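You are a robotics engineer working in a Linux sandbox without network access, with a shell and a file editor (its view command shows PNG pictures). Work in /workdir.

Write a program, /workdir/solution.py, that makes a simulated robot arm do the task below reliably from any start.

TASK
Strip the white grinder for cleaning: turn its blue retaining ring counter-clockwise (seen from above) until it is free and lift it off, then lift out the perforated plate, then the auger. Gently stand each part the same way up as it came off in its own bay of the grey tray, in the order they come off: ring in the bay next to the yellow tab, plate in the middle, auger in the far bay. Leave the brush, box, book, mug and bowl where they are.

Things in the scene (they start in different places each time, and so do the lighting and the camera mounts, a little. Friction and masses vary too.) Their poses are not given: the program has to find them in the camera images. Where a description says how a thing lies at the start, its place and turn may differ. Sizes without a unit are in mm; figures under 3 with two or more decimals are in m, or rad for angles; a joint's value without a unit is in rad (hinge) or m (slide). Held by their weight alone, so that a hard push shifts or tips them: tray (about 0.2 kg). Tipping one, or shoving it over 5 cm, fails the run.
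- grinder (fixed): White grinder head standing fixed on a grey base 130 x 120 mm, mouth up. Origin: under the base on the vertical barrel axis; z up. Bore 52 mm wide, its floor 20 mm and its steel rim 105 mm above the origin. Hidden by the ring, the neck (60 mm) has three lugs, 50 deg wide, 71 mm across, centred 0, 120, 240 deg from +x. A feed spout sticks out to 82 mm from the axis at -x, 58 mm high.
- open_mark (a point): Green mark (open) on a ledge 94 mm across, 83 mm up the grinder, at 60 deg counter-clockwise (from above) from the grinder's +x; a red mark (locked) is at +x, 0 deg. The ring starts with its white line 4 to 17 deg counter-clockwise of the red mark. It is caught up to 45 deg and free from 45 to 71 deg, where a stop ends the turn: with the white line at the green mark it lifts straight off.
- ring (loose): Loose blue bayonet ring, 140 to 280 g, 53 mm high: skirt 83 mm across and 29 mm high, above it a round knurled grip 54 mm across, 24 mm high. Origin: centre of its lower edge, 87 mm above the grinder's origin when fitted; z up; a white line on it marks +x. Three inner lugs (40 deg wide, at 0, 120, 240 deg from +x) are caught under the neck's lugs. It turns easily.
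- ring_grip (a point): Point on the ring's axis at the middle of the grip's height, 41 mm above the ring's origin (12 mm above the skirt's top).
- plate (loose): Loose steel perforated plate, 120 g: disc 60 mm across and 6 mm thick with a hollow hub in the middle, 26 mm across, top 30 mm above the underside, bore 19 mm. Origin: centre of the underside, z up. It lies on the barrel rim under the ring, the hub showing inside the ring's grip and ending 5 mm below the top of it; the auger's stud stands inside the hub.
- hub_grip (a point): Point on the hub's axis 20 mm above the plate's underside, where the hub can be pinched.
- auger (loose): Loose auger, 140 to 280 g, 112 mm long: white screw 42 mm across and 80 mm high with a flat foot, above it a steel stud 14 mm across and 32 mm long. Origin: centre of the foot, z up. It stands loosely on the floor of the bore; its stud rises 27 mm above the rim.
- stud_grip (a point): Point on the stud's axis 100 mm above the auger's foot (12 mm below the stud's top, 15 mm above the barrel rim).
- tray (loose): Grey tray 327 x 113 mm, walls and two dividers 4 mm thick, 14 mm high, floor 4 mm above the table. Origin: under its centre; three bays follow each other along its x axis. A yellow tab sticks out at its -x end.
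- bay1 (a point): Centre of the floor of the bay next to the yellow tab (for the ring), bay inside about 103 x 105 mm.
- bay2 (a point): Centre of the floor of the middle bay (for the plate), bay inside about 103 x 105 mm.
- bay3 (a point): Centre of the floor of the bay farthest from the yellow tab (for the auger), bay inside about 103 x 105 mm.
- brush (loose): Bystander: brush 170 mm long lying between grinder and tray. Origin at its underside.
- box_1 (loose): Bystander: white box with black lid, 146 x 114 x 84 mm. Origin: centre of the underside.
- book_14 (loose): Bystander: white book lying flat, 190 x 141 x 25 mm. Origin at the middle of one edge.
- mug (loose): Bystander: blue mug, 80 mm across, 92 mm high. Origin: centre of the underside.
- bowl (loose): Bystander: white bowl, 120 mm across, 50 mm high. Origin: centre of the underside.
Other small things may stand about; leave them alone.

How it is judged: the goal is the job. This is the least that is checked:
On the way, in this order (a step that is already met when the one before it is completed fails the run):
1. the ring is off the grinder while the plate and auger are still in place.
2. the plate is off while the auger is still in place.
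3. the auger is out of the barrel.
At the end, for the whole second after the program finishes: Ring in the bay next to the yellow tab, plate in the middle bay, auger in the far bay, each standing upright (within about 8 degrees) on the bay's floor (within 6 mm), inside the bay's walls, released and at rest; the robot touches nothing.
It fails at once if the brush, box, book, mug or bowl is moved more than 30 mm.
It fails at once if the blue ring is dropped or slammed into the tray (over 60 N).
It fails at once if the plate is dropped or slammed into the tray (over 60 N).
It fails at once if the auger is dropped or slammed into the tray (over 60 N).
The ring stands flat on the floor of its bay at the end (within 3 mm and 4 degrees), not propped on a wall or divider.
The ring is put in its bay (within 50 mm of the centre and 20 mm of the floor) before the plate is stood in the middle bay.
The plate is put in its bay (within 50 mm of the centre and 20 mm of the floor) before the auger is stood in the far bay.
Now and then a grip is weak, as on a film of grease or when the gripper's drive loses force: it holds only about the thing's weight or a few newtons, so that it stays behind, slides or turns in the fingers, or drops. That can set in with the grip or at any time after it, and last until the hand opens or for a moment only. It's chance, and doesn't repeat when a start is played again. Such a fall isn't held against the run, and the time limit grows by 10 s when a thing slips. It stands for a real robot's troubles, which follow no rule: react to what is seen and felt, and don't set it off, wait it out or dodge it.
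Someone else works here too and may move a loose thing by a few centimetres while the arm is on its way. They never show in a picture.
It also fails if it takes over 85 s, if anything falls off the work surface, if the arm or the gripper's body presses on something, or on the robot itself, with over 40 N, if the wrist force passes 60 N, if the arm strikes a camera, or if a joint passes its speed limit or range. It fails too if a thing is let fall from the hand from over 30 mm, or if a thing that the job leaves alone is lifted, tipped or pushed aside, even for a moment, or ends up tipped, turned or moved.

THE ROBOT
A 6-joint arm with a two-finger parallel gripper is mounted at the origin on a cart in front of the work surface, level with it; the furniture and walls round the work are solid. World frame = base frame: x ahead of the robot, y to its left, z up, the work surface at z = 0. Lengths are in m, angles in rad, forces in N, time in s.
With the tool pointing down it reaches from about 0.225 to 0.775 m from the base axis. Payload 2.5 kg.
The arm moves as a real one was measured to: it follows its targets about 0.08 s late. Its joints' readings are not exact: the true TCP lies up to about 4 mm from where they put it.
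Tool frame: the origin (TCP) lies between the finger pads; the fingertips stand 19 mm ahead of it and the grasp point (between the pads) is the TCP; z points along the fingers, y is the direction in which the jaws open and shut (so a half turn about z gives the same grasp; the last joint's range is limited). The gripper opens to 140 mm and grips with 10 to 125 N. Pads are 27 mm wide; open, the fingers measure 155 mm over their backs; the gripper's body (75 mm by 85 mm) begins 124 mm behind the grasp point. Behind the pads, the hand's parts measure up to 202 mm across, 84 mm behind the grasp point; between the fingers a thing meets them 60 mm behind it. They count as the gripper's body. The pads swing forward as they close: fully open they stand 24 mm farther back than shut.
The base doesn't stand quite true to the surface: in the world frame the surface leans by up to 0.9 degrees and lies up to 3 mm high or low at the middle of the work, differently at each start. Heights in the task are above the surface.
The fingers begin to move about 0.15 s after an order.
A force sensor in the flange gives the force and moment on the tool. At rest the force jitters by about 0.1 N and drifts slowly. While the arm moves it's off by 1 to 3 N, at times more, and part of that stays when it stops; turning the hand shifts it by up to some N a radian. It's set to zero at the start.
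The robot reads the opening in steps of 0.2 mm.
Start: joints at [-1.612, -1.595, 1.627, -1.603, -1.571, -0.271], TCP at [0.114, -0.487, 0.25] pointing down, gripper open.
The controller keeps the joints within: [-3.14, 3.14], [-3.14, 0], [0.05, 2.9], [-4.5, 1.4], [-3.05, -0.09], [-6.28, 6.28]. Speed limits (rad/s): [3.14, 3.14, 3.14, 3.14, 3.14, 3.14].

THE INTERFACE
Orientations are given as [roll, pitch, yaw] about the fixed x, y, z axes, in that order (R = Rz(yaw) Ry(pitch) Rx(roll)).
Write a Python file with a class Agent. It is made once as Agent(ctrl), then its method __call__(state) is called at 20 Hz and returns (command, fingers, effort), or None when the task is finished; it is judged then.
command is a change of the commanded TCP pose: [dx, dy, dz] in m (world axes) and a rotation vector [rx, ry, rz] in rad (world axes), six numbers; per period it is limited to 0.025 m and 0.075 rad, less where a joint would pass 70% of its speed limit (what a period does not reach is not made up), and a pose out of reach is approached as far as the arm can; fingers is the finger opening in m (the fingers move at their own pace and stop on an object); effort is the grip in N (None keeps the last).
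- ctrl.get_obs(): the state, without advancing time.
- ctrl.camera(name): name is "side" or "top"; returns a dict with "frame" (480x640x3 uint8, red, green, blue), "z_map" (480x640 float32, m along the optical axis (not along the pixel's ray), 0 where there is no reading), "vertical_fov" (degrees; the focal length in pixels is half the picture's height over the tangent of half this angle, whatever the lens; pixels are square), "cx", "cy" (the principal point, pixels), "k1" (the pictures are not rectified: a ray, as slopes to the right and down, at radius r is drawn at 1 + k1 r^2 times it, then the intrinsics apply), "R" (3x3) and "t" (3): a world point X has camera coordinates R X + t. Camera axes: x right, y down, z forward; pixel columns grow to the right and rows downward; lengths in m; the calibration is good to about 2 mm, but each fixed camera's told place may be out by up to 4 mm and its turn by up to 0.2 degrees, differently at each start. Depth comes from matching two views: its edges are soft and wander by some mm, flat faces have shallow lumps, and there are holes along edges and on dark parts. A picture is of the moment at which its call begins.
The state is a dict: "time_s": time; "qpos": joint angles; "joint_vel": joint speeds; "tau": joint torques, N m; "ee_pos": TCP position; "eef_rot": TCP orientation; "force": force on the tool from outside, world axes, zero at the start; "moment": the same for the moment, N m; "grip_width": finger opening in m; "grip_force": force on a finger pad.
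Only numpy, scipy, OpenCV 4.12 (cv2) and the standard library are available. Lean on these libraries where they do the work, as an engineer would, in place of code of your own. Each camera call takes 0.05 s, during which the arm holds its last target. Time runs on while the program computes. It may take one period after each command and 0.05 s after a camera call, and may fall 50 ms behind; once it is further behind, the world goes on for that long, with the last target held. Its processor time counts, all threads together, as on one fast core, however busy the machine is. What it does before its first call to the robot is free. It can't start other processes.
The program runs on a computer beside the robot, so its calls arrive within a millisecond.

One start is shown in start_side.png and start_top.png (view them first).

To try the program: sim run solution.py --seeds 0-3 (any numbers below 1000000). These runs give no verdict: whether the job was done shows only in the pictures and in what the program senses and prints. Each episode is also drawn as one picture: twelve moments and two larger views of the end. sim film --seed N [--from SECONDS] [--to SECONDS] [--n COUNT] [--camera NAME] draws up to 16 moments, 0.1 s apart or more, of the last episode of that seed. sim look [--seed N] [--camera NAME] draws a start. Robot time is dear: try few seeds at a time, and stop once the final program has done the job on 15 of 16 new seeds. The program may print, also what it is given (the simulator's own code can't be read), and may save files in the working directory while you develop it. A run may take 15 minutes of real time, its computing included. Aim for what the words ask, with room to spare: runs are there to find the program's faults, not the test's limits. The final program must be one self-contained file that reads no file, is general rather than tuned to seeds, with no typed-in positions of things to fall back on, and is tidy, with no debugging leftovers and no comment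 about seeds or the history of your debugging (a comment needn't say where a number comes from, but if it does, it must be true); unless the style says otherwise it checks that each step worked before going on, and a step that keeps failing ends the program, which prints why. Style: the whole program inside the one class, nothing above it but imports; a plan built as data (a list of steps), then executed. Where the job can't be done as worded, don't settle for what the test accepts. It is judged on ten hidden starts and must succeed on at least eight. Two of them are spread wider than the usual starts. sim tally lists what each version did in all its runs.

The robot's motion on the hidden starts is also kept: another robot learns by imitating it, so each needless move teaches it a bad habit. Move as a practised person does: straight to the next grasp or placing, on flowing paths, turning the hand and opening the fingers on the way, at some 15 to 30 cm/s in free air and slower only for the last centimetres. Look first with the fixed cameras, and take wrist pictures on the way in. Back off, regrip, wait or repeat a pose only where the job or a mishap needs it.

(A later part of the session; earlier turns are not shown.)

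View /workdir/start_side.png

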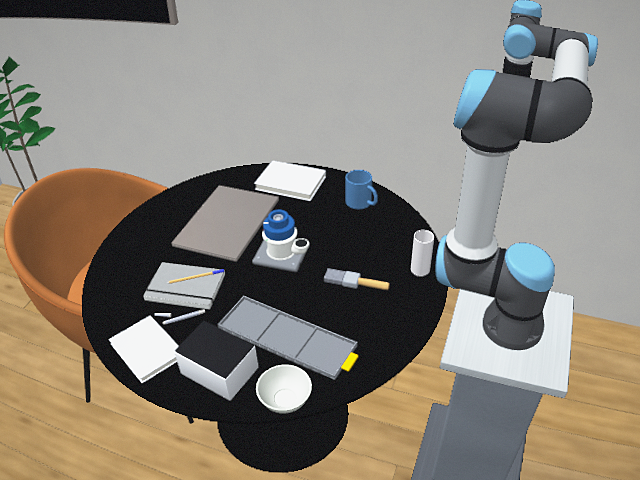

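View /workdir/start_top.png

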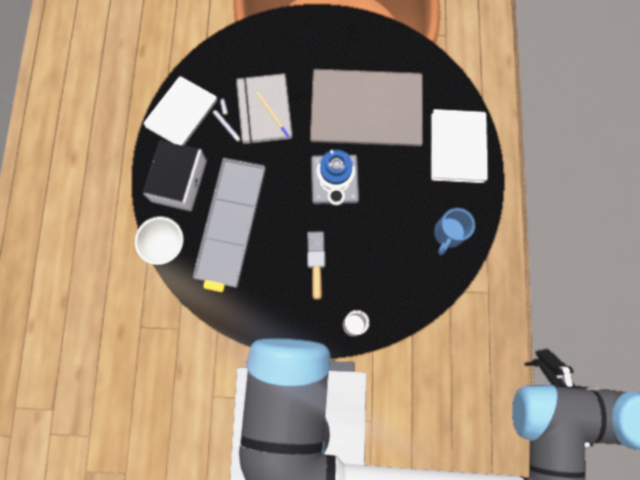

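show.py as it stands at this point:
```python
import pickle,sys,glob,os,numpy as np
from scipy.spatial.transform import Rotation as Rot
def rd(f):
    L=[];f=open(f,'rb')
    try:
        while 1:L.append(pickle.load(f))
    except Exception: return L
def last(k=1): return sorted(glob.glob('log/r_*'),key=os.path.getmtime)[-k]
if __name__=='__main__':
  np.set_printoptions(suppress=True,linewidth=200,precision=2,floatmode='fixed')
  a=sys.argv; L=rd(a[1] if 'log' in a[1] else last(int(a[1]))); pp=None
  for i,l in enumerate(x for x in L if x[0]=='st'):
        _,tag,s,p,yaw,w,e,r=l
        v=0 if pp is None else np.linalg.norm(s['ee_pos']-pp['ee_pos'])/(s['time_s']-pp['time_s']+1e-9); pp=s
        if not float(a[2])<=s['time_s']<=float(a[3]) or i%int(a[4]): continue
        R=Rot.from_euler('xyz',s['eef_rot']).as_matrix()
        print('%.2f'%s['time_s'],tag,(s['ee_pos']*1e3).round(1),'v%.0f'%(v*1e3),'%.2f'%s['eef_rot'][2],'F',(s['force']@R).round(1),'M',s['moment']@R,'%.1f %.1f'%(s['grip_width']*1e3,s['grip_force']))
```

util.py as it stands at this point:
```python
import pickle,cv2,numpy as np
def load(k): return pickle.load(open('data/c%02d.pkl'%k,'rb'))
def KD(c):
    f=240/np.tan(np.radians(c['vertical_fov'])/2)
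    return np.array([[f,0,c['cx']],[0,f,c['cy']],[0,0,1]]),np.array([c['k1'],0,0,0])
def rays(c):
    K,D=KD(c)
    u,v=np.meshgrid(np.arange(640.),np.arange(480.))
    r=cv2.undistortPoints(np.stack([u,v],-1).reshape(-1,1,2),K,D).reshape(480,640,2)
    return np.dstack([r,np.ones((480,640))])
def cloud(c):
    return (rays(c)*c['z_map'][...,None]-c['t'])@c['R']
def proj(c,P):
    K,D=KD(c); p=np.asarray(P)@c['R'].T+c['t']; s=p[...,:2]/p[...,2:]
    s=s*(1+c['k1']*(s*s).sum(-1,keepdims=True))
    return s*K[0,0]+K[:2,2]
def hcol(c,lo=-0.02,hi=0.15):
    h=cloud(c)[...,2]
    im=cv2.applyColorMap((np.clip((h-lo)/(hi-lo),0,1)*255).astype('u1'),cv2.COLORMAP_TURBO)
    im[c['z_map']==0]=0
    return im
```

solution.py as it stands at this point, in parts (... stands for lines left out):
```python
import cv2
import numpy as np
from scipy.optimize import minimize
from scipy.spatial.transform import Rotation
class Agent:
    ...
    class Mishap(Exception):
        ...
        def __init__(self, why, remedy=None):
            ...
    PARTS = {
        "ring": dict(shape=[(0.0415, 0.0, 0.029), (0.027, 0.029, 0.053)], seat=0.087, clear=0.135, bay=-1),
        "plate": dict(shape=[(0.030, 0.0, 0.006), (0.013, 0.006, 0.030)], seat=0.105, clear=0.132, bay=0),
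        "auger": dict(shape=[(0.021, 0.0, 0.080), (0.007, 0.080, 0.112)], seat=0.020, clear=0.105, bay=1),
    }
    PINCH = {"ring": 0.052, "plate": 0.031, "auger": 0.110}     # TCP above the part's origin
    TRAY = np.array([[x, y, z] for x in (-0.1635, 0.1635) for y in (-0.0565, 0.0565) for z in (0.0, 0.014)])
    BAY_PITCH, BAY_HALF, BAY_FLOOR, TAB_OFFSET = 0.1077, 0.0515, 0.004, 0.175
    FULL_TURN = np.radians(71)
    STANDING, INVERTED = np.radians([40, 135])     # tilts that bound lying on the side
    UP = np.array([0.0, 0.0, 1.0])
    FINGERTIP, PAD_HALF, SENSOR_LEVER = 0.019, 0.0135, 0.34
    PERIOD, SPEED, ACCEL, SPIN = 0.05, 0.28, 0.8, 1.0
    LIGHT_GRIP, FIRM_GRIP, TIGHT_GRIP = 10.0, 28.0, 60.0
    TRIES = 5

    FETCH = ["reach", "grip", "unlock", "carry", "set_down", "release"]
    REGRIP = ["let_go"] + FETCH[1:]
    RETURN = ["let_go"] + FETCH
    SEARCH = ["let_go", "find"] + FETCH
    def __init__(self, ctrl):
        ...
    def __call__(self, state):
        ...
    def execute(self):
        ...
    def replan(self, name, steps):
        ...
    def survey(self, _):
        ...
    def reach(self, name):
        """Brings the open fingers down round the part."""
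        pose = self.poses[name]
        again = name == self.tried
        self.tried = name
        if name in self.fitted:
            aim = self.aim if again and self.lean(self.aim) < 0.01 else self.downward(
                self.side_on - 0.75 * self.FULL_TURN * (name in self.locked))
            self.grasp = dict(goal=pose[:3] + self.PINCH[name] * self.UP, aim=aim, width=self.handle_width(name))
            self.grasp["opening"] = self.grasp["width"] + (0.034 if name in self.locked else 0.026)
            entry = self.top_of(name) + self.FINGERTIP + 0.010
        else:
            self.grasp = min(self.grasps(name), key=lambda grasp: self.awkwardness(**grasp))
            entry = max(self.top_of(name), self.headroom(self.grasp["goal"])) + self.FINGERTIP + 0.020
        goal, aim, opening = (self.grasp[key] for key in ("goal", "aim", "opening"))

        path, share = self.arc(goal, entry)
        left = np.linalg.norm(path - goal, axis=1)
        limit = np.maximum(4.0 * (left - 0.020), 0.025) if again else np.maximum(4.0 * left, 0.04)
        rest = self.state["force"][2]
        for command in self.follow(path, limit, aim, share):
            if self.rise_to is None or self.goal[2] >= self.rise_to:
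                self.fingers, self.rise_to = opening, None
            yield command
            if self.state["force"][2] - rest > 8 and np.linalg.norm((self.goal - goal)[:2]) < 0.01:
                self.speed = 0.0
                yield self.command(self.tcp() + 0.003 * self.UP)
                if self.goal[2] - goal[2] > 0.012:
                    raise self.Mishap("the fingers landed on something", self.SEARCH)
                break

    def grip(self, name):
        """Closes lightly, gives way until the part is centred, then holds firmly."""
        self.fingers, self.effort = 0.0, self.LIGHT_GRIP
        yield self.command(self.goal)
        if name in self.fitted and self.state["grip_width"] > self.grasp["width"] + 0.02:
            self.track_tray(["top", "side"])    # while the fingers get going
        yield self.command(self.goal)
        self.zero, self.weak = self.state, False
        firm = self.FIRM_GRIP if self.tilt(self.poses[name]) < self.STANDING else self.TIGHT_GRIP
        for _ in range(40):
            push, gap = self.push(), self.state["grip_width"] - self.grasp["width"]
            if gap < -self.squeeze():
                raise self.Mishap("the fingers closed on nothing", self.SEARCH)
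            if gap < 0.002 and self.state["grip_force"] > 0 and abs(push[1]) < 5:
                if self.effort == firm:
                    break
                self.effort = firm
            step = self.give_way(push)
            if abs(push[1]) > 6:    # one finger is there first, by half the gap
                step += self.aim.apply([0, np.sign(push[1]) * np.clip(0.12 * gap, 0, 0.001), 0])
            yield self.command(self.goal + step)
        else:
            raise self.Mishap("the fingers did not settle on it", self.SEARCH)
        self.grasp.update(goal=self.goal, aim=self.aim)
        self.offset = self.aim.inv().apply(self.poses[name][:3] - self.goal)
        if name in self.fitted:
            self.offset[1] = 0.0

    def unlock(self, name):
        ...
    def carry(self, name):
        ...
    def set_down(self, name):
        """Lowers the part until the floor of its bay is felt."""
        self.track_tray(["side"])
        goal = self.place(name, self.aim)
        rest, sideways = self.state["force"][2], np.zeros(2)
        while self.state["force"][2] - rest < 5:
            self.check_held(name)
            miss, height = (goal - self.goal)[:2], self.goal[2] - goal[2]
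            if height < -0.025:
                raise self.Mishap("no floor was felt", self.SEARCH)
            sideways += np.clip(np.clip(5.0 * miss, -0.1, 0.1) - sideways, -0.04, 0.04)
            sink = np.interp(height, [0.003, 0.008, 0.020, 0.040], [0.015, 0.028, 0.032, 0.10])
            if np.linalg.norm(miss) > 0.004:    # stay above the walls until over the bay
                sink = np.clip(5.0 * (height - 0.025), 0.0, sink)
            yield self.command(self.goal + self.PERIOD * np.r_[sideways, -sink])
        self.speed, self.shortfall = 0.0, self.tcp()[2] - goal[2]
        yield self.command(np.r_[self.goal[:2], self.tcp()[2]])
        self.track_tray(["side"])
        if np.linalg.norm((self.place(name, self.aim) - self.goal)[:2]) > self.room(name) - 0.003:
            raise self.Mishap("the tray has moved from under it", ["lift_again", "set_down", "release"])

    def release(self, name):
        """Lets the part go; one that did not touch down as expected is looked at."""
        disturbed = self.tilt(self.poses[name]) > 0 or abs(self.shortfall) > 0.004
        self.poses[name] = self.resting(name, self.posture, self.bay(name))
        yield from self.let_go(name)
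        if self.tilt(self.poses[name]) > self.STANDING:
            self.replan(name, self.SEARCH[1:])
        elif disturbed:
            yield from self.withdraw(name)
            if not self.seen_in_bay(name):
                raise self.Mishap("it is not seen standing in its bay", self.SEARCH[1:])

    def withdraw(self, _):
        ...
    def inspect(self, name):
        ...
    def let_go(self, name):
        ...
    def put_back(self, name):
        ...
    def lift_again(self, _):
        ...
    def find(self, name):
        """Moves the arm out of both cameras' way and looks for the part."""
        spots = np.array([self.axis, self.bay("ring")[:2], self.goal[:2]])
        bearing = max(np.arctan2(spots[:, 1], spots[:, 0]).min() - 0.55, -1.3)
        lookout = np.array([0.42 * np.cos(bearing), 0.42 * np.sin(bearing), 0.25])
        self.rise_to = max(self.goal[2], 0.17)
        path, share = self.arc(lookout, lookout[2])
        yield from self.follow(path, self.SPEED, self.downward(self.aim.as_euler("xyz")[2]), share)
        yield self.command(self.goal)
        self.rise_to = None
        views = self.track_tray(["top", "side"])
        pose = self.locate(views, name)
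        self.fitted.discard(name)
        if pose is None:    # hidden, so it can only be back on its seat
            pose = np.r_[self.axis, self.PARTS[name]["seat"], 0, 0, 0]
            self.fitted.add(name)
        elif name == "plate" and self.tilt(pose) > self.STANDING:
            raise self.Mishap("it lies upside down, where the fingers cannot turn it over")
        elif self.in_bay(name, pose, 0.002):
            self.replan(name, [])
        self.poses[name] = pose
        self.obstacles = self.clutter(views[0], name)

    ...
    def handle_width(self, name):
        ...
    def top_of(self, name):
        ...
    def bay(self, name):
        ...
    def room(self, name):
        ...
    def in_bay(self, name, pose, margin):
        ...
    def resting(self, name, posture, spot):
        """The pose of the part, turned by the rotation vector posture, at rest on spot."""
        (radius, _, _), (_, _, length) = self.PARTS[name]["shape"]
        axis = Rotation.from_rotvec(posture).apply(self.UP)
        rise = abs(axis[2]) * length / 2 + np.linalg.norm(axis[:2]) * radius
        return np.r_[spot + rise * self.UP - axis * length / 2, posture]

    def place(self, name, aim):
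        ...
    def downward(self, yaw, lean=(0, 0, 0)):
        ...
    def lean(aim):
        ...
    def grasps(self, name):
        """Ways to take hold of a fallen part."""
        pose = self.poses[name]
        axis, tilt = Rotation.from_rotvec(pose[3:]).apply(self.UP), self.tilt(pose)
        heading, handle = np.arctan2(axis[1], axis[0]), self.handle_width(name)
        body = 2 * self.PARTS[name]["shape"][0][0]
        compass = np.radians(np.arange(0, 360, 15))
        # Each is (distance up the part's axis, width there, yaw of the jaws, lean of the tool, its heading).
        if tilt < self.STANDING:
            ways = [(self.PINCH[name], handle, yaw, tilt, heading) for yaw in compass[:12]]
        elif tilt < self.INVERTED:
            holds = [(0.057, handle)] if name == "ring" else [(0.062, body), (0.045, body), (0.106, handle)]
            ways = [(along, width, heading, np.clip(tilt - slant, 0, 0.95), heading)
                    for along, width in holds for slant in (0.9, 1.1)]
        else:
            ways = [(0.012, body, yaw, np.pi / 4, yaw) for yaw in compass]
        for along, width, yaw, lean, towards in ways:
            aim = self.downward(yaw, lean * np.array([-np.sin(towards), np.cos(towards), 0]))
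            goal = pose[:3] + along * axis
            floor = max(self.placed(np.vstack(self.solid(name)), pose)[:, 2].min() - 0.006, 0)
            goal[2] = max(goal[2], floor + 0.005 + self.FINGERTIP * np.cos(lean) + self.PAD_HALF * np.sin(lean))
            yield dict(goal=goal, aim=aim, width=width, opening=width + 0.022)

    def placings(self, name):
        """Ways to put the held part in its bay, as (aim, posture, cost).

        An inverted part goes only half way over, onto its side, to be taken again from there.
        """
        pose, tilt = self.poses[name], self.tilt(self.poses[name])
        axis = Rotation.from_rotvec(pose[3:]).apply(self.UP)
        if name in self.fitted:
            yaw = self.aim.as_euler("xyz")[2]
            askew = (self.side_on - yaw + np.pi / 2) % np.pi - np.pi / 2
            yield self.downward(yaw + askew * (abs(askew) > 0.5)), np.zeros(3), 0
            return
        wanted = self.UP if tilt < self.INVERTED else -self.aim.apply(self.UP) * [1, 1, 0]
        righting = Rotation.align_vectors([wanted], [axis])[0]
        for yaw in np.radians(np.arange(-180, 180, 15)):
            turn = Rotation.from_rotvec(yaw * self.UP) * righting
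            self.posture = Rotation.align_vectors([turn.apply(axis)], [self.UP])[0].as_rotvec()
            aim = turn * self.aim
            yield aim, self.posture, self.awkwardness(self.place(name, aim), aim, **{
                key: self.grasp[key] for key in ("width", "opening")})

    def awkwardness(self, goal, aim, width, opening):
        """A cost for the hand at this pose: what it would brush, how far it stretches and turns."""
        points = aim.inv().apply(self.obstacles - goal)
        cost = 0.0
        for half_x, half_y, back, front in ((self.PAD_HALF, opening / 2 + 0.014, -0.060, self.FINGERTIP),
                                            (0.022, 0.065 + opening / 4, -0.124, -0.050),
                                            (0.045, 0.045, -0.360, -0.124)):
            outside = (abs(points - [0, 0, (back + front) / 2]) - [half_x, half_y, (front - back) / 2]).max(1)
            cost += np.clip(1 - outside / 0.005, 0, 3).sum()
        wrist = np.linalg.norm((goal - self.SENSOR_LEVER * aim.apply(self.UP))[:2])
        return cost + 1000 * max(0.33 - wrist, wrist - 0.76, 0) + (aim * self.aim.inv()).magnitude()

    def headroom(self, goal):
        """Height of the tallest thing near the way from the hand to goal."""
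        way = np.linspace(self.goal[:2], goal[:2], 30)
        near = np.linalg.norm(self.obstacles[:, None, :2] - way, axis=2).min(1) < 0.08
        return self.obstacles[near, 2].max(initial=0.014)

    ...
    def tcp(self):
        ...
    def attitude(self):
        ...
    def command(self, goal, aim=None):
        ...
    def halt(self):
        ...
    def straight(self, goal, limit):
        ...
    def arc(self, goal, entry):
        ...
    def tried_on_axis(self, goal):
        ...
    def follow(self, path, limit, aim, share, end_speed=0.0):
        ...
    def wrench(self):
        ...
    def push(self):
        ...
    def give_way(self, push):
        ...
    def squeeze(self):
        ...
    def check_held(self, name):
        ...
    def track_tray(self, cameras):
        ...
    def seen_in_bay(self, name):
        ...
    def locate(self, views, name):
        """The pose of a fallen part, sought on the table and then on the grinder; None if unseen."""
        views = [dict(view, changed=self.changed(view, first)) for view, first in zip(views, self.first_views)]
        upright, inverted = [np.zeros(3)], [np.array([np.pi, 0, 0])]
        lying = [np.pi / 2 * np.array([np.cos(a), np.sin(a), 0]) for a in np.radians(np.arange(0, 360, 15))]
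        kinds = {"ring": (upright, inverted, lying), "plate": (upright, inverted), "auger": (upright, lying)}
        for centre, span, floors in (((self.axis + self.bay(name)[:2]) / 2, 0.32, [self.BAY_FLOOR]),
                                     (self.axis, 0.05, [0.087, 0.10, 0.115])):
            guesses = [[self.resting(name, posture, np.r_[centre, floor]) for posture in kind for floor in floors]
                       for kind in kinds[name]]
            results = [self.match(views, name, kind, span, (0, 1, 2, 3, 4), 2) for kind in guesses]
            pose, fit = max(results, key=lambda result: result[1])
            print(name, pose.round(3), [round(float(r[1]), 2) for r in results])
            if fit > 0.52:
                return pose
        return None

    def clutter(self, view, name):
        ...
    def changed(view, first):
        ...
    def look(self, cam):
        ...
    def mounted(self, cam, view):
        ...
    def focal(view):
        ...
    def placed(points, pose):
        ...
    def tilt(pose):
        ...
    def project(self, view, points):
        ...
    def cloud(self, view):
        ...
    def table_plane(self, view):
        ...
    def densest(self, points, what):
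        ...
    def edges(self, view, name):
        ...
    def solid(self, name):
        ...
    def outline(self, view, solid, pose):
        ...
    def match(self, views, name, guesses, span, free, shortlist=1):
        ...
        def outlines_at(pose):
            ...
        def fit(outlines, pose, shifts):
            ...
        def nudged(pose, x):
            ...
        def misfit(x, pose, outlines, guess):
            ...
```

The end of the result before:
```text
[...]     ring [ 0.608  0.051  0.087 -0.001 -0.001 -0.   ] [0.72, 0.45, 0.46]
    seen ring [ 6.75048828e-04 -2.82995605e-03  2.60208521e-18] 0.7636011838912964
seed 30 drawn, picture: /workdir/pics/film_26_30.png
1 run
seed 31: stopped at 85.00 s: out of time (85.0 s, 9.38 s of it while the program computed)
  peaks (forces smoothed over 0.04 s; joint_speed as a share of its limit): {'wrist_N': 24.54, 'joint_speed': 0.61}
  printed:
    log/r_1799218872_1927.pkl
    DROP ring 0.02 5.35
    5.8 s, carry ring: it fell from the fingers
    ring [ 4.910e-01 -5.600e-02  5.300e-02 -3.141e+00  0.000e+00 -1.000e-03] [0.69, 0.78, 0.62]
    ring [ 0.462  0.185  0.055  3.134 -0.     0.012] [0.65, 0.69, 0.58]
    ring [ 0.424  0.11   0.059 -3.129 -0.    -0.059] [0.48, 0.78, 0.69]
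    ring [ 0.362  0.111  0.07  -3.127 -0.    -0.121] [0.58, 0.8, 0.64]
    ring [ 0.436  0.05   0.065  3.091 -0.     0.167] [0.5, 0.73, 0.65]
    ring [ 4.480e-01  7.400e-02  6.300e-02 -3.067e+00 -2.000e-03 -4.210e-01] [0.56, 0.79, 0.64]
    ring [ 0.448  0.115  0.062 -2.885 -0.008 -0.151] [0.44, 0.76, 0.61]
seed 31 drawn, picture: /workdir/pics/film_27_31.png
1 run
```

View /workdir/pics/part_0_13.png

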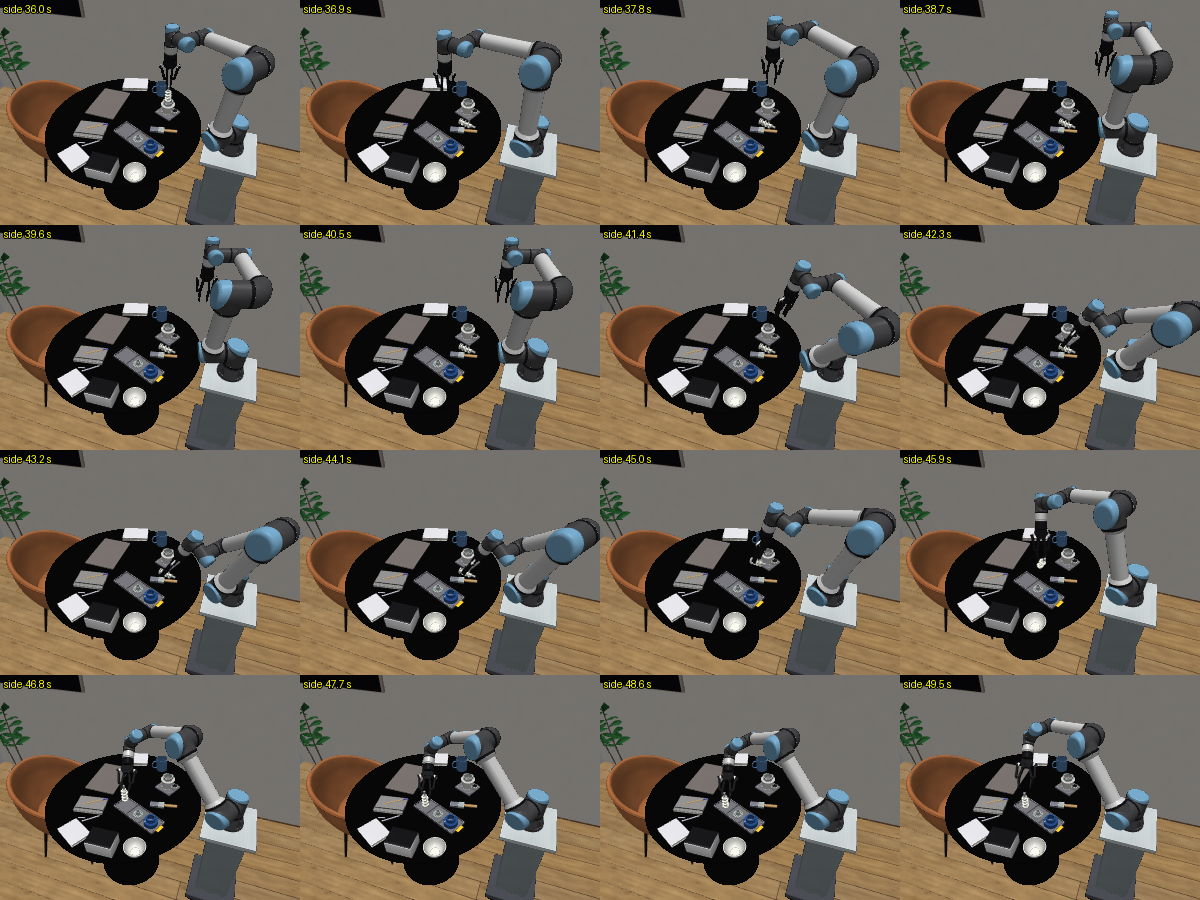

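```bash
cd /workdir; sim film --seed 31 --from 13 --to 19 --n 16; python3 show.py log/r_1799218872_1927.pkl 12.5 19.5 3; python3 show.py log/r_1799218663_1876.pkl 14.8 17.8 3;  python3 show.py log/r_1799218564_1852.pkl 11.5 13.2 2
cat > vloc.py <<'E'
from show import *
from util import *
import solution
a=solution.Agent(None); r=[]
for f in sys.argv[1:]:
    L=rd(f); n=0
    for i,l in enumerate(L):
        if l[0]=='loc' and l[2] is not None and n<4:
            n+=1; col=[]
            for p in [p for p in L[:i] if p[0]=='pic'][-2:]:
                a.mounts=p[4]; c=a.mounted(p[1],p[2]); pose=l[2]
                u,v=proj(c,a.placed(np.array([0,0,.03]),pose)).astype(int)
                im=cv2.resize(c['frame'][v-40:v+40,u-40:u+40,::-1],None,fx=4,fy=4,interpolation=cv2.INTER_CUBIC)
                for q in proj(c,a.placed(a.outline(c,a.solid(l[1]),pose)[0],pose)): cv2.circle(im,tuple(((q-[u-40,v-40]+.5)*4).astype(int)),1,(0,0,255),-1)
                col.append(im)
            r.append(np.vstack(col))
while len(r)%6: r.append(r[0]*0)
cv2.imwrite('a.png',np.vstack([np.hstack(r[i:i+6]) for i in range(0,len(r),6)]))
E
python3 vloc.py log/r_1799218564_1852.pkl log/r_1799218663_1876.pkl log/r_1799218872_1927.pkl
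```

View /workdir/a.png

```text
picture: /workdir/pics/part_1_31.png
12.61 reach [484.50 -55.10  47.70] v25 -1.85 F [-2.10 -0.90  1.00] M [-0.01 -1.33 -0.00] 105.1 0.0
12.76 reach [484.60 -55.00  44.00] v23 -1.85 F [-1.80 -0.80  0.80] M [-0.00 -1.36 -0.00] 105.1 0.0
12.91 grip [484.60 -55.00  42.00] v11 -1.85 F [-1.70 -1.10  1.30] M [-0.00 -1.35  0.00] 105.1 0.0
13.06 grip [484.60 -55.00  41.70] v1 -1.85 F [-1.10 -0.80  1.20] M [ 0.01 -1.33 -0.00] 95.2 0.0
13.21 carry [485.00 -55.40  42.30] v11 -1.85 F [ 2.70 -0.70 -2.40] M [-0.12 -0.02 -0.10] 79.6 63.8
13.36 carry [484.40 -55.10  44.70] v36 -1.84 F [-3.90 -0.60  3.60] M [-0.01 -1.85  0.00] 79.6 63.4
13.51 carry [484.30 -55.20  56.60] v96 -1.84 F [-3.50 -1.30  3.20] M [-0.01 -1.79 -0.00] 79.6 63.4
13.66 carry [484.00 -55.30  76.10] v149 -1.84 F [-4.60 -0.40  3.10] M [-0.01 -1.84 -0.01] 79.6 63.4
13.81 carry [483.40 -54.50 101.20] v157 -1.85 F [-3.20 -2.50  3.30] M [ 0.16 -1.69  0.01] 79.6 63.5
13.96 carry [476.30 -41.80 117.40] v148 -1.84 F [-2.80 -1.20  2.00] M [-0.02 -1.53 -0.00] 79.6 63.5
14.11 carry [468.60 -27.90 123.90] v102 -1.84 F [-1.80 -1.10  3.00] M [-0.03 -1.26  0.00] 79.6 63.4
14.26 carry [462.40 -16.40 126.70] v84 -1.84 F [ 0.20 -0.90  2.50] M [-0.02 -0.93  0.02] 79.6 63.4
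14.41 carry [456.90  -6.10 128.10] v77 -1.84 F [-0.50 -0.80  2.50] M [-0.01 -0.56  0.01] 79.6 63.4
14.56 carry [451.70   3.70 128.80] v73 -1.83 F [ 0.90 -0.80  2.20] M [-0.01 -0.20  0.02] 79.6 63.4
14.71 carry [446.60  13.30 128.80] v73 -1.83 F [ 0.70 -0.90  2.00] M [-0.01  0.17  0.02] 79.6 63.4
14.86 carry [441.50  23.00 128.30] v74 -1.83 F [ 3.20 -1.50  1.10] M [0.00 0.54 0.05] 79.6 63.4
15.01 carry [436.10  33.10 127.10] v79 -1.83 F [ 2.00 -0.90 -0.00] M [-0.00  0.90  0.03] 79.6 63.4
15.16 carry [430.30  44.20 124.80] v88 -1.82 F [ 2.90 -1.80 -0.70] M [0.02 1.23 0.05] 79.6 63.4
15.31 carry [423.60  57.20 120.40] v112 -1.82 F [ 2.40 -1.60 -2.00] M [0.06 1.50 0.05] 79.6 63.5
15.46 carry [415.80  72.30 107.60] v151 -1.82 F [ 4.30 -0.10 -0.80] M [-0.18  1.79  0.04] 79.6 63.5
15.66 set_down [414.20  76.40  85.60] v87 -1.82 F [ 3.40  0.10 -1.90] M [-0.02  1.71  0.04] 79.6 63.4
15.81 set_down [414.50  76.40  74.50] v73 -1.82 F [ 4.20 -0.90 -1.70] M [-0.01  1.86  0.04] 79.6 63.5
15.96 set_down [414.60  76.50  66.60] v43 -1.82 F [ 4.00 -0.90 -1.50] M [0.01 1.83 0.06] 79.6 63.5
16.11 set_down [414.70  76.50  61.60] v32 -1.82 F [ 3.80 -1.00 -1.40] M [0.00 1.80 0.04] 79.6 63.5
16.26 set_down [414.80  76.50  57.10] v30 -1.82 F [ 3.30 -1.10 -1.30] M [0.01 1.81 0.04] 79.6 63.5
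16.41 set_down [414.90  76.50  52.80] v28 -1.82 F [ 3.70 -0.70 -1.50] M [0.01 1.82 0.05] 79.6 63.5
16.56 set_down [414.90  76.50  49.40] v20 -1.82 F [ 3.70 -0.90 -1.80] M [-0.00  1.80  0.05] 79.6 63.5
16.71 set_down [414.90  76.50  47.00] v15 -1.82 F [ 3.70 -1.50 -2.00] M [0.02 1.81 0.05] 79.6 63.5
16.86 release/let_go [415.60  76.80  45.80] v7 -1.82 F [-11.60   4.70 -21.90] M [-1.80 -3.18  0.19] 79.6 65.1
17.06 release/let_go [415.40  76.60  46.10] v0 -1.82 F [-0.50 -0.70 -4.80] M [0.34 0.28 0.01] 79.6 63.7
17.21 find/follow [415.00  76.60  46.90] v19 -1.82 F [ 3.50  0.10 -2.40] M [-0.01  1.42  0.02] 104.9 0.0
17.36 find/follow [414.70  76.60  59.00] v118 -1.82 F [ 2.30 -1.90 -2.50] M [0.00 1.47 0.05] 105.1 0.0
17.51 find/follow [414.40  76.30  88.30] v233 -1.82 F [ 3.30 -1.10 -1.20] M [-0.00  1.45  0.04] 105.1 0.0
17.66 find/follow [414.00  75.90 128.70] v275 -1.82 F [ 2.40 -0.60 -3.90] M [0.01 1.34 0.04] 105.1 0.0
17.81 find/follow [413.50  75.40 165.30] v215 -1.82 F [ 0.90 -0.40 -4.10] M [0.00 1.22 0.04] 105.1 0.0
17.96 find/follow [408.50  65.00 190.70] v208 -1.82 F [ 2.10  1.10 -1.70] M [0.02 1.21 0.03] 105.1 0.0
18.11 find/follow [396.20  34.50 211.30] v272 -1.82 F [ 2.50 -1.40 -1.30] M [0.00 1.28 0.05] 105.1 0.0
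18.26 find/follow [381.40  -1.30 225.30] v275 -1.82 F [ 2.40 -0.60 -0.20] M [-0.01  1.23  0.04] 105.1 0.0
18.41 find/follow [366.30 -38.10 235.60] v275 -1.82 F [ 2.60 -0.50 -0.60] M [0.01 1.11 0.05] 105.1 0.0
18.56 find/follow [350.90 -75.50 243.70] v275 -1.82 F [ 2.70 -1.60 -0.60] M [-0.00  0.97  0.03] 105.1 0.0
18.71 find/follow [ 335.50 -113.20  250.10] v275 -1.83 F [ 0.20 -1.00 -1.20] M [0.00 0.80 0.04] 105.1 0.0
18.86 find/follow [ 320.00 -151.00  255.10] v275 -1.83 F [ 2.80 -0.90 -0.90] M [-0.02  0.60  0.03] 105.1 0.0
19.01 find/follow [ 304.50 -189.00  258.80] v275 -1.83 F [ 1.30 -1.40  0.00] M [-0.02  0.43  0.02] 105.1 0.0
19.16 find/follow [ 289.00 -227.10  261.10] v275 -1.83 F [ 2.70 -0.90 -0.80] M [-0.01  0.25  0.02] 105.1 0.0
19.31 find/follow [ 273.50 -265.30  261.60] v275 -1.83 F [ 0.60 -2.10  0.50] M [-0.03  0.12  0.02] 105.1 0.0
19.46 find/follow [ 258.40 -302.40  259.20] v256 -1.83 F [ 1.70 -0.30  0.30] M [-0.05  0.15  0.01] 105.1 0.0
14.90 reach [425.50 250.00  64.20] v25 -1.31 F [-4.00 -0.20 -0.90] M [ 0.01 -1.36  0.04] 105.1 0.0
15.05 reach [425.50 250.00  60.50] v25 -1.31 F [-3.40 -0.50 -1.00] M [ 0.01 -1.37  0.03] 105.1 0.0
15.20 reach [425.40 250.10  56.70] v25 -1.31 F [-4.40 -0.40 -0.50] M [ 0.01 -1.36  0.05] 105.1 0.0
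15.35 reach [425.40 250.10  53.10] v23 -1.31 F [-3.70 -0.60 -1.10] M [ 0.01 -1.39  0.04] 105.1 0.0
15.50 grip [425.40 250.10  51.10] v11 -1.31 F [-4.00 -0.80 -1.00] M [ 0.02 -1.40  0.04] 105.1 0.0
15.65 grip [425.40 250.10  50.80] v0 -1.31 F [-3.90 -0.20 -0.50] M [ 0.01 -1.37  0.03] 95.2 0.0
15.80 grip [425.60 250.10  51.00] v1 -1.31 F [-2.70 -1.50 -1.90] M [ 0.24 -0.98  0.07] 85.1 10.6
15.95 grip [425.60 250.00  51.10] v0 -1.31 F [-3.30 -1.30 -1.40] M [ 0.27 -1.14  0.08] 85.1 10.6
16.10 grip [425.70 250.00  51.10] v0 -1.31 F [-3.40 -1.50 -1.20] M [ 0.21 -1.19  0.07] 85.1 10.6
16.25 grip [425.70 250.00  51.10] v0 -1.31 F [-3.50 -0.80 -1.00] M [ 0.15 -1.25  0.06] 85.1 10.6
16.40 grip [425.70 250.00  51.10] v0 -1.31 F [-3.80 -1.00 -1.00] M [ 0.10 -1.28  0.07] 85.1 10.6
16.55 grip [425.70 249.90  51.10] v0 -1.31 F [-3.90 -0.70 -1.20] M [ 0.08 -1.31  0.06] 85.1 10.6
16.70 grip [425.70 249.90  51.10] v0 -1.31 F [-3.90 -1.10 -1.10] M [ 0.06 -1.33  0.06] 85.1 10.6
16.85 grip [425.70 249.90  51.10] v0 -1.31 F [-3.70 -0.70 -1.00] M [ 0.06 -1.34  0.06] 85.1 10.6
17.00 grip [425.70 249.90  51.10] v0 -1.31 F [-3.80 -0.80 -1.00] M [ 0.04 -1.34  0.05] 85.1 10.6
17.15 grip [425.70 249.90  51.10] v0 -1.31 F [-4.00 -0.80 -0.90] M [ 0.03 -1.35  0.05] 85.1 10.6
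17.30 grip [425.70 249.90  51.10] v0 -1.31 F [-4.20 -0.70 -1.00] M [ 0.02 -1.36  0.06] 85.1 10.6
17.45 grip [425.70 249.90  51.10] v0 -1.31 F [-4.20 -0.80 -0.90] M [ 0.03 -1.36  0.05] 85.1 10.6
17.60 let_go [425.80 249.90  51.10] v0 -1.31 F [-3.90 -0.90 -1.00] M [ 0.02 -1.37  0.06] 85.1 10.6
17.75 find/follow [425.70 249.90  51.10] v1 -1.31 F [-3.80 -0.80 -0.90] M [-0.00 -1.35  0.05] 95.0 0.0
11.55 reach [ 379.40 -271.20   80.10] v48 -1.57 F [-1.50  0.80 -0.80] M [ 0.01 -0.65  0.00] 75.9 0.0
11.65 reach [ 379.50 -271.30   76.50] v33 -1.57 F [-1.10  0.10 -1.30] M [-0.01 -0.65 -0.01] 75.9 0.0
11.75 reach [ 379.50 -271.30   73.80] v25 -1.57 F [-0.90  0.10 -1.40] M [-0.00 -0.64 -0.00] 75.9 0.0
11.85 reach [ 379.50 -271.40   71.30] v25 -1.57 F [-0.90  0.80 -1.70] M [ 0.00 -0.64  0.00] 75.9 0.0
11.95 reach [ 379.50 -271.40   68.80] v25 -1.57 F [-1.40  0.20 -1.90] M [-0.00 -0.63  0.00] 75.9 0.0
12.05 reach [ 379.50 -271.40   66.30] v25 -1.57 F [-1.70  0.40 -1.80] M [-0.00 -0.63 -0.00] 75.9 0.0
12.15 reach [ 379.60 -271.40   63.80] v25 -1.57 F [-1.20  0.30 -2.00] M [ 0.00 -0.62 -0.00] 75.9 0.0
12.25 reach [ 379.60 -271.40   61.40] v25 -1.57 F [-1.10  0.50 -1.50] M [ 0.00 -0.63 -0.01] 75.9 0.0
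12.35 reach [ 379.60 -271.40   58.90] v25 -1.57 F [-0.70  0.10 -1.70] M [-0.02 -0.63 -0.00] 75.9 0.0
12.45 reach [ 379.60 -271.50   56.40] v25 -1.57 F [-1.30  0.60 -1.90] M [-0.00 -0.63 -0.01] 75.9 0.0
12.55 reach [ 379.60 -271.50   53.90] v25 -1.57 F [-1.10  0.90 -1.60] M [-0.01 -0.64 -0.00] 75.9 0.0
12.65 reach [ 379.60 -271.50   51.50] v23 -1.57 F [-1.80  0.90 -0.90] M [-0.00 -0.65 -0.01] 75.9 0.0
12.75 grip [ 379.60 -271.50   50.00] v13 -1.57 F [-1.40  0.40 -0.90] M [-0.00 -0.63 -0.01] 75.9 0.0
12.85 grip [ 379.60 -271.50   49.20] v5 -1.57 F [-1.70  0.50 -0.90] M [-0.01 -0.63 -0.00] 75.9 0.0
12.95 grip [ 379.60 -271.50   49.10] v0 -1.57 F [-1.60  1.20 -1.10] M [-0.20 -0.69  0.01] 66.0 0.2
13.05 let_go [ 379.70 -271.60   49.30] v4 -1.57 F [-0.30  0.30 -7.30] M [-0.05 -0.20 -0.00] 42.8 56.1
13.15 let_go [ 379.80 -271.70   49.40] v0 -1.57 F [-0.60  0.10 -3.60] M [ 0.11 -0.19 -0.01] 42.8 54.7
```

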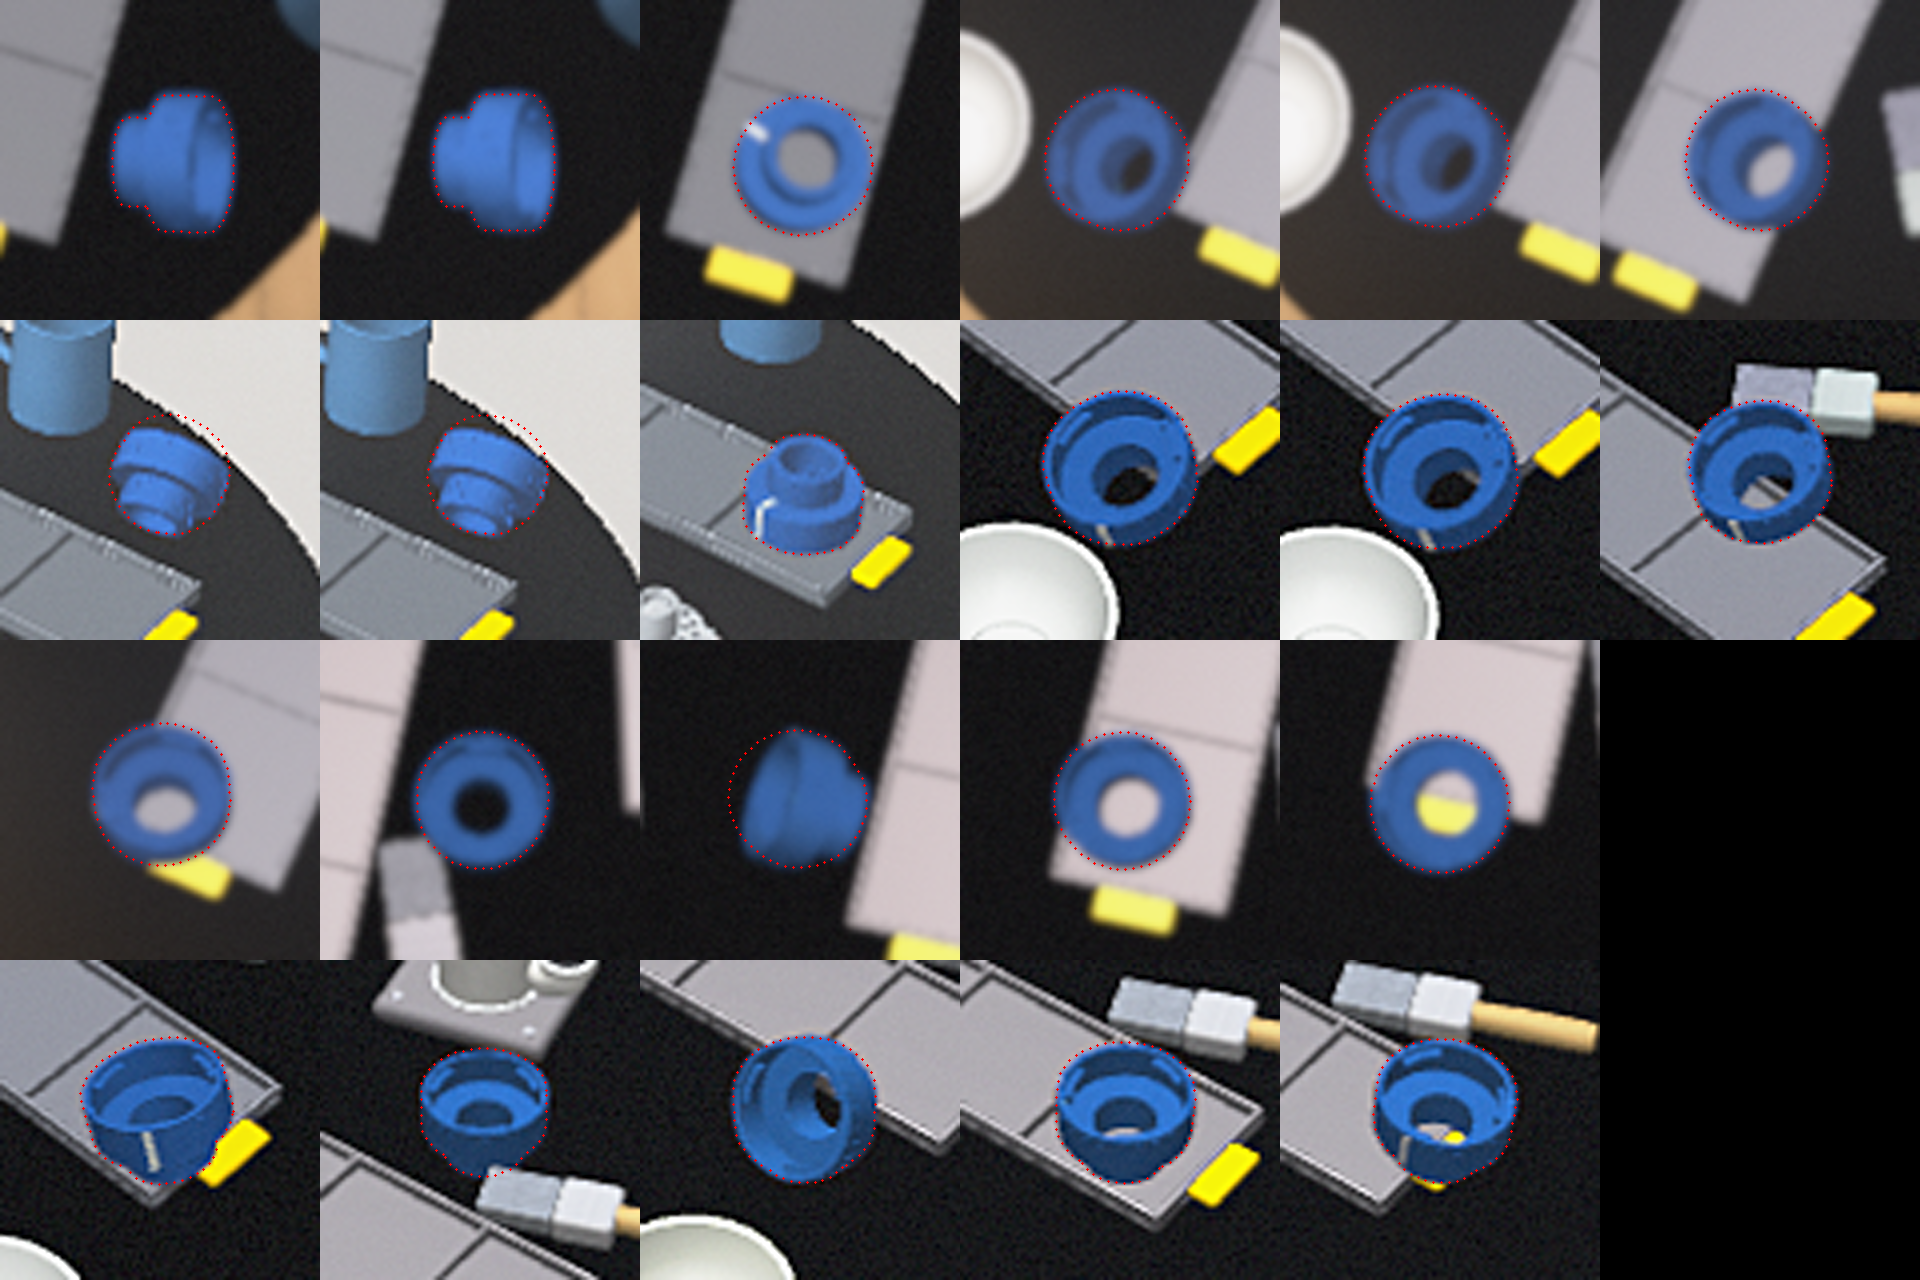

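```bash
cd /workdir; python3 - <<'E'
s=open('solution.py').read()
def rep(a,b):
    global s
    assert s.count(a)==1,(s.count(a),a)
    s=s.replace(a,b)
rep('''    STANDING, INVERTED = np.radians([40, 135])     # tilts that bound lying on the side
''','''    LYING = {"ring": np.radians(121), "auger": np.radians(90)}      # tilt at rest on its side
    STANDING, INVERTED = np.radians([40, 148])                      # tilts that bound lying
''')
rep('''        (radius, _, _), (_, _, length) = self.PARTS[name]["shape"]
        axis = Rotation.from_rotvec(posture).apply(self.UP)
        rise = abs(axis[2]) * length / 2 + np.linalg.norm(axis[:2]) * radius
        return np.r_[spot + rise * self.UP - axis * length / 2, posture]''','''        shape, axis = self.PARTS[name]["shape"], Rotation.from_rotvec(posture).apply(self.UP)
        lowest = min(end * axis[2] - radius * np.linalg.norm(axis[:2]) for radius, *ends in shape for end in ends)
        return np.r_[spot - np.r_[axis[:2] * shape[1][2] / 2, lowest], posture]''')
rep('''            holds = [(0.057, handle)] if name == "ring" else [(0.062, body), (0.045, body), (0.106, handle)]
            ways = [(along, width, heading, np.clip(tilt - slant, 0, 0.95), heading)
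                    for along, width in holds for slant in (0.9, 1.1)]
        else:
            ways = [(0.012, body, yaw, np.pi / 4, yaw) for yaw in compass]''','''            holds = [(0.032, body)] if name == "ring" else [(0.062, body), (0.045, body), (0.106, handle)]
            ways = [(along, width, heading, np.clip(tilt - slant, 0, 1.05), heading)
                    for along, width in holds for slant in (0.9, 1.06)]
        else:
            ways = [(0.010, body, yaw, (np.pi - self.LYING[name]) / 2, yaw) for yaw in compass]''')
rep('''        wanted = self.UP if tilt < self.INVERTED else -self.aim.apply(self.UP) * [1, 1, 0]
''','''        wanted = self.UP
        if tilt > self.INVERTED:
            back = -self.aim.apply(self.UP) * [1, 1, 0]
            wanted = np.sin(self.LYING[name]) * back / np.linalg.norm(back) + np.cos(self.LYING[name]) * self.UP
''')
rep('''            yield aim, self.posture, self.awkwardness(self.place(name, aim), aim, **{
                key: self.grasp[key] for key in ("width", "opening")})''','''            goal, opening = self.place(name, aim), self.grasp["opening"]
            cost = self.awkwardness(goal, aim, opening)
            if tilt > self.INVERTED:    # the next grasp leans in from the other side
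                lean = Rotation.from_rotvec(np.pi / 2 * aim.apply([0, 1, 0]))
                cost += self.awkwardness(goal, min(lean * aim, lean.inv() * aim, key=self.lean), opening)
            yield aim, self.posture, cost''')
rep('key=lambda grasp: self.awkwardness(**grasp))','key=lambda way: self.awkwardness(way["goal"], way["aim"], way["opening"]))')
rep('def awkwardness(self, goal, aim, width, opening)','def awkwardness(self, goal, aim, opening)')
rep('''        wrist = np.linalg.norm((goal - self.SENSOR_LEVER * aim.apply(self.UP))[:2])
        return cost + 1000 * max(0.33 - wrist, wrist - 0.76, 0) + (aim * self.aim.inv()).magnitude()''','''        pointing = aim.apply(self.UP)
        wrist = goal - self.SENSOR_LEVER * pointing
        stretch = np.linalg.norm(wrist[:2])
        # As the tool points outwards, the joint before the wrist swings down below it.
        low_joint = wrist[2] - 0.1 * np.sin(np.arctan2(pointing[:2] @ wrist[:2] / stretch, -pointing[2]))
        return (cost + 1000 * max(0.33 - stretch, stretch - 0.76, 0) + 300 * max(0.19 - low_joint, 0)
                + (aim * self.aim.inv()).magnitude())''')
rep('''        near = np.linalg.norm(self.obstacles[:, None, :2] - way, axis=2).min(1) < 0.08
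        return self.obstacles[near, 2].max(initial=0.014)''','''        points = np.vstack([self.obstacles, np.r_[self.axis, self.PARTS["ring"]["clear"]]])
        return points[np.linalg.norm(points[:, None, :2] - way, axis=2).min(1) < 0.08, 2].max(initial=0.014)''')
rep('''        upright, inverted = [np.zeros(3)], [np.array([np.pi, 0, 0])]
        lying = [np.pi / 2 * np.array([np.cos(a), np.sin(a), 0]) for a in np.radians(np.arange(0, 360, 15))]
        kinds = {"ring": (upright, inverted, lying), "plate": (upright, inverted), "auger": (upright, lying)}
''','''        kinds = [[np.zeros(3)]]
        if name != "auger":
            kinds.append([np.array([np.pi, 0, 0])])
        if name in self.LYING:
            kinds.append([self.LYING[name] * np.array([np.cos(yaw), np.sin(yaw), 0])
                          for yaw in np.radians(np.arange(0, 360, 15))])
''')
rep('for kind in kinds[name]]','for kind in kinds]')
rep('''        if pose is None:    # hidden, so it can only be back on its seat
            pose = np.r_[self.axis, self.PARTS[name]["seat"], 0, 0, 0]
''','''        seat = np.r_[self.axis, self.PARTS[name]["seat"], 0, 0, 0]
        if pose is None or np.linalg.norm(pose[:3] - seat[:3]) < 0.006:     # unseen, it can only be back there
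            pose = seat
''')
rep('gap < 0.002 and','gap < 0.004 and')
rep('''            self.replan(name, self.SEARCH[1:])
        elif disturbed:''','''            raise self.Mishap("it is only half way over", self.SEARCH[1:])
        if disturbed:''')
rep('''        yield self.command(np.r_[self.goal[:2], self.tcp()[2]])
''','''        if self.tilt(self.poses[name]) > 0:
            # A fallen part sits a little askew; held lightly, it pivots onto the floor.
            self.effort = self.LIGHT_GRIP
            for tick in range(12):
                yield self.command(self.goal - 0.0005 * self.UP * (tick > 1))
                if tick > 1 and self.state["force"][2] - rest > 12:
                    break
        yield self.command(np.r_[self.goal[:2], self.tcp()[2]])
''')
open('solution.py','w').write(s)
E
cat > offloc2.py <<'E'
from show import *
import solution
class C:
    def __init__(s,d): s.d=d
    def camera(s,n): return s.d[n]
for f in sys.argv[1:]:
    L=rd(f); ref=[p for p in L if p[0]=='pic'][:2]
    a=solution.Agent(C({p[1]:p[2] for p in ref})); a.state=[l for l in L if l[0]=='st'][0][2]; a.survey(0); n=0
    for i,l in enumerate(L):
        if l[0]=='loc' and l[1]=='ring' and n<4:
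            n+=1
            V=[a.mounted(p[1],p[2]) for p in [p for p in L[:i] if p[0]=='pic'][-2:]]
            p=a.locate(V,l[1]); print('  tilt',np.degrees(a.tilt(p)))
E
python3 offloc2.py log/r_1799218564_1852.pkl log/r_1799218663_1876.pkl log/r_1799218872_1927.pkl
```

```text
ring [ 0.381 -0.323  0.052 -2.072  0.485  0.121] [0.5, 0.58, 0.78]
  tilt 121.80749209151577
ring [ 0.379 -0.324  0.052 -2.074  0.468  0.151] [0.51, 0.57, 0.79]
  tilt 121.58829781703614
ring [ 0.41  -0.212  0.004 -0.004 -0.011  0.   ] [0.8, 0.58, 0.57]
  tilt 0.6594372809501099
ring [ 0.43   0.255  0.06   2.939  0.006 -0.139] [0.71, 0.76, 0.74]
  tilt 167.35415991819855
ring [ 4.290e-01  2.540e-01  6.000e-02  2.999e+00  2.000e-03 -1.100e-01] [0.72, 0.75, 0.74]
  tilt 170.93055625915142
ring [ 4.41e-01  1.13e-01  6.20e-02  2.97e+00 -2.00e-03 -6.40e-02] [0.45, 0.74, 0.73]
  tilt 169.92944977098415
ring [ 4.180e-01  1.890e-01  6.300e-02 -2.987e+00  1.000e-03  4.020e-01] [0.61, 0.74, 0.69]
  tilt 163.03471018898946
ring [ 0.491 -0.055  0.053 -3.141  0.    -0.   ] [0.69, 0.78, 0.7]
  tilt 179.96040924168437
ring [ 0.466  0.2    0.05   1.883 -0.968  0.183] [0.65, 0.68, 0.81]
  tilt 121.0144216529984
ring [ 0.424  0.11   0.059 -3.132 -0.    -0.054] [0.48, 0.78, 0.75]
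  tilt 177.9400441438977
ring [ 0.362  0.111  0.07  -3.136 -0.    -0.131] [0.58, 0.8, 0.65]
  tilt 175.21634753765443
```

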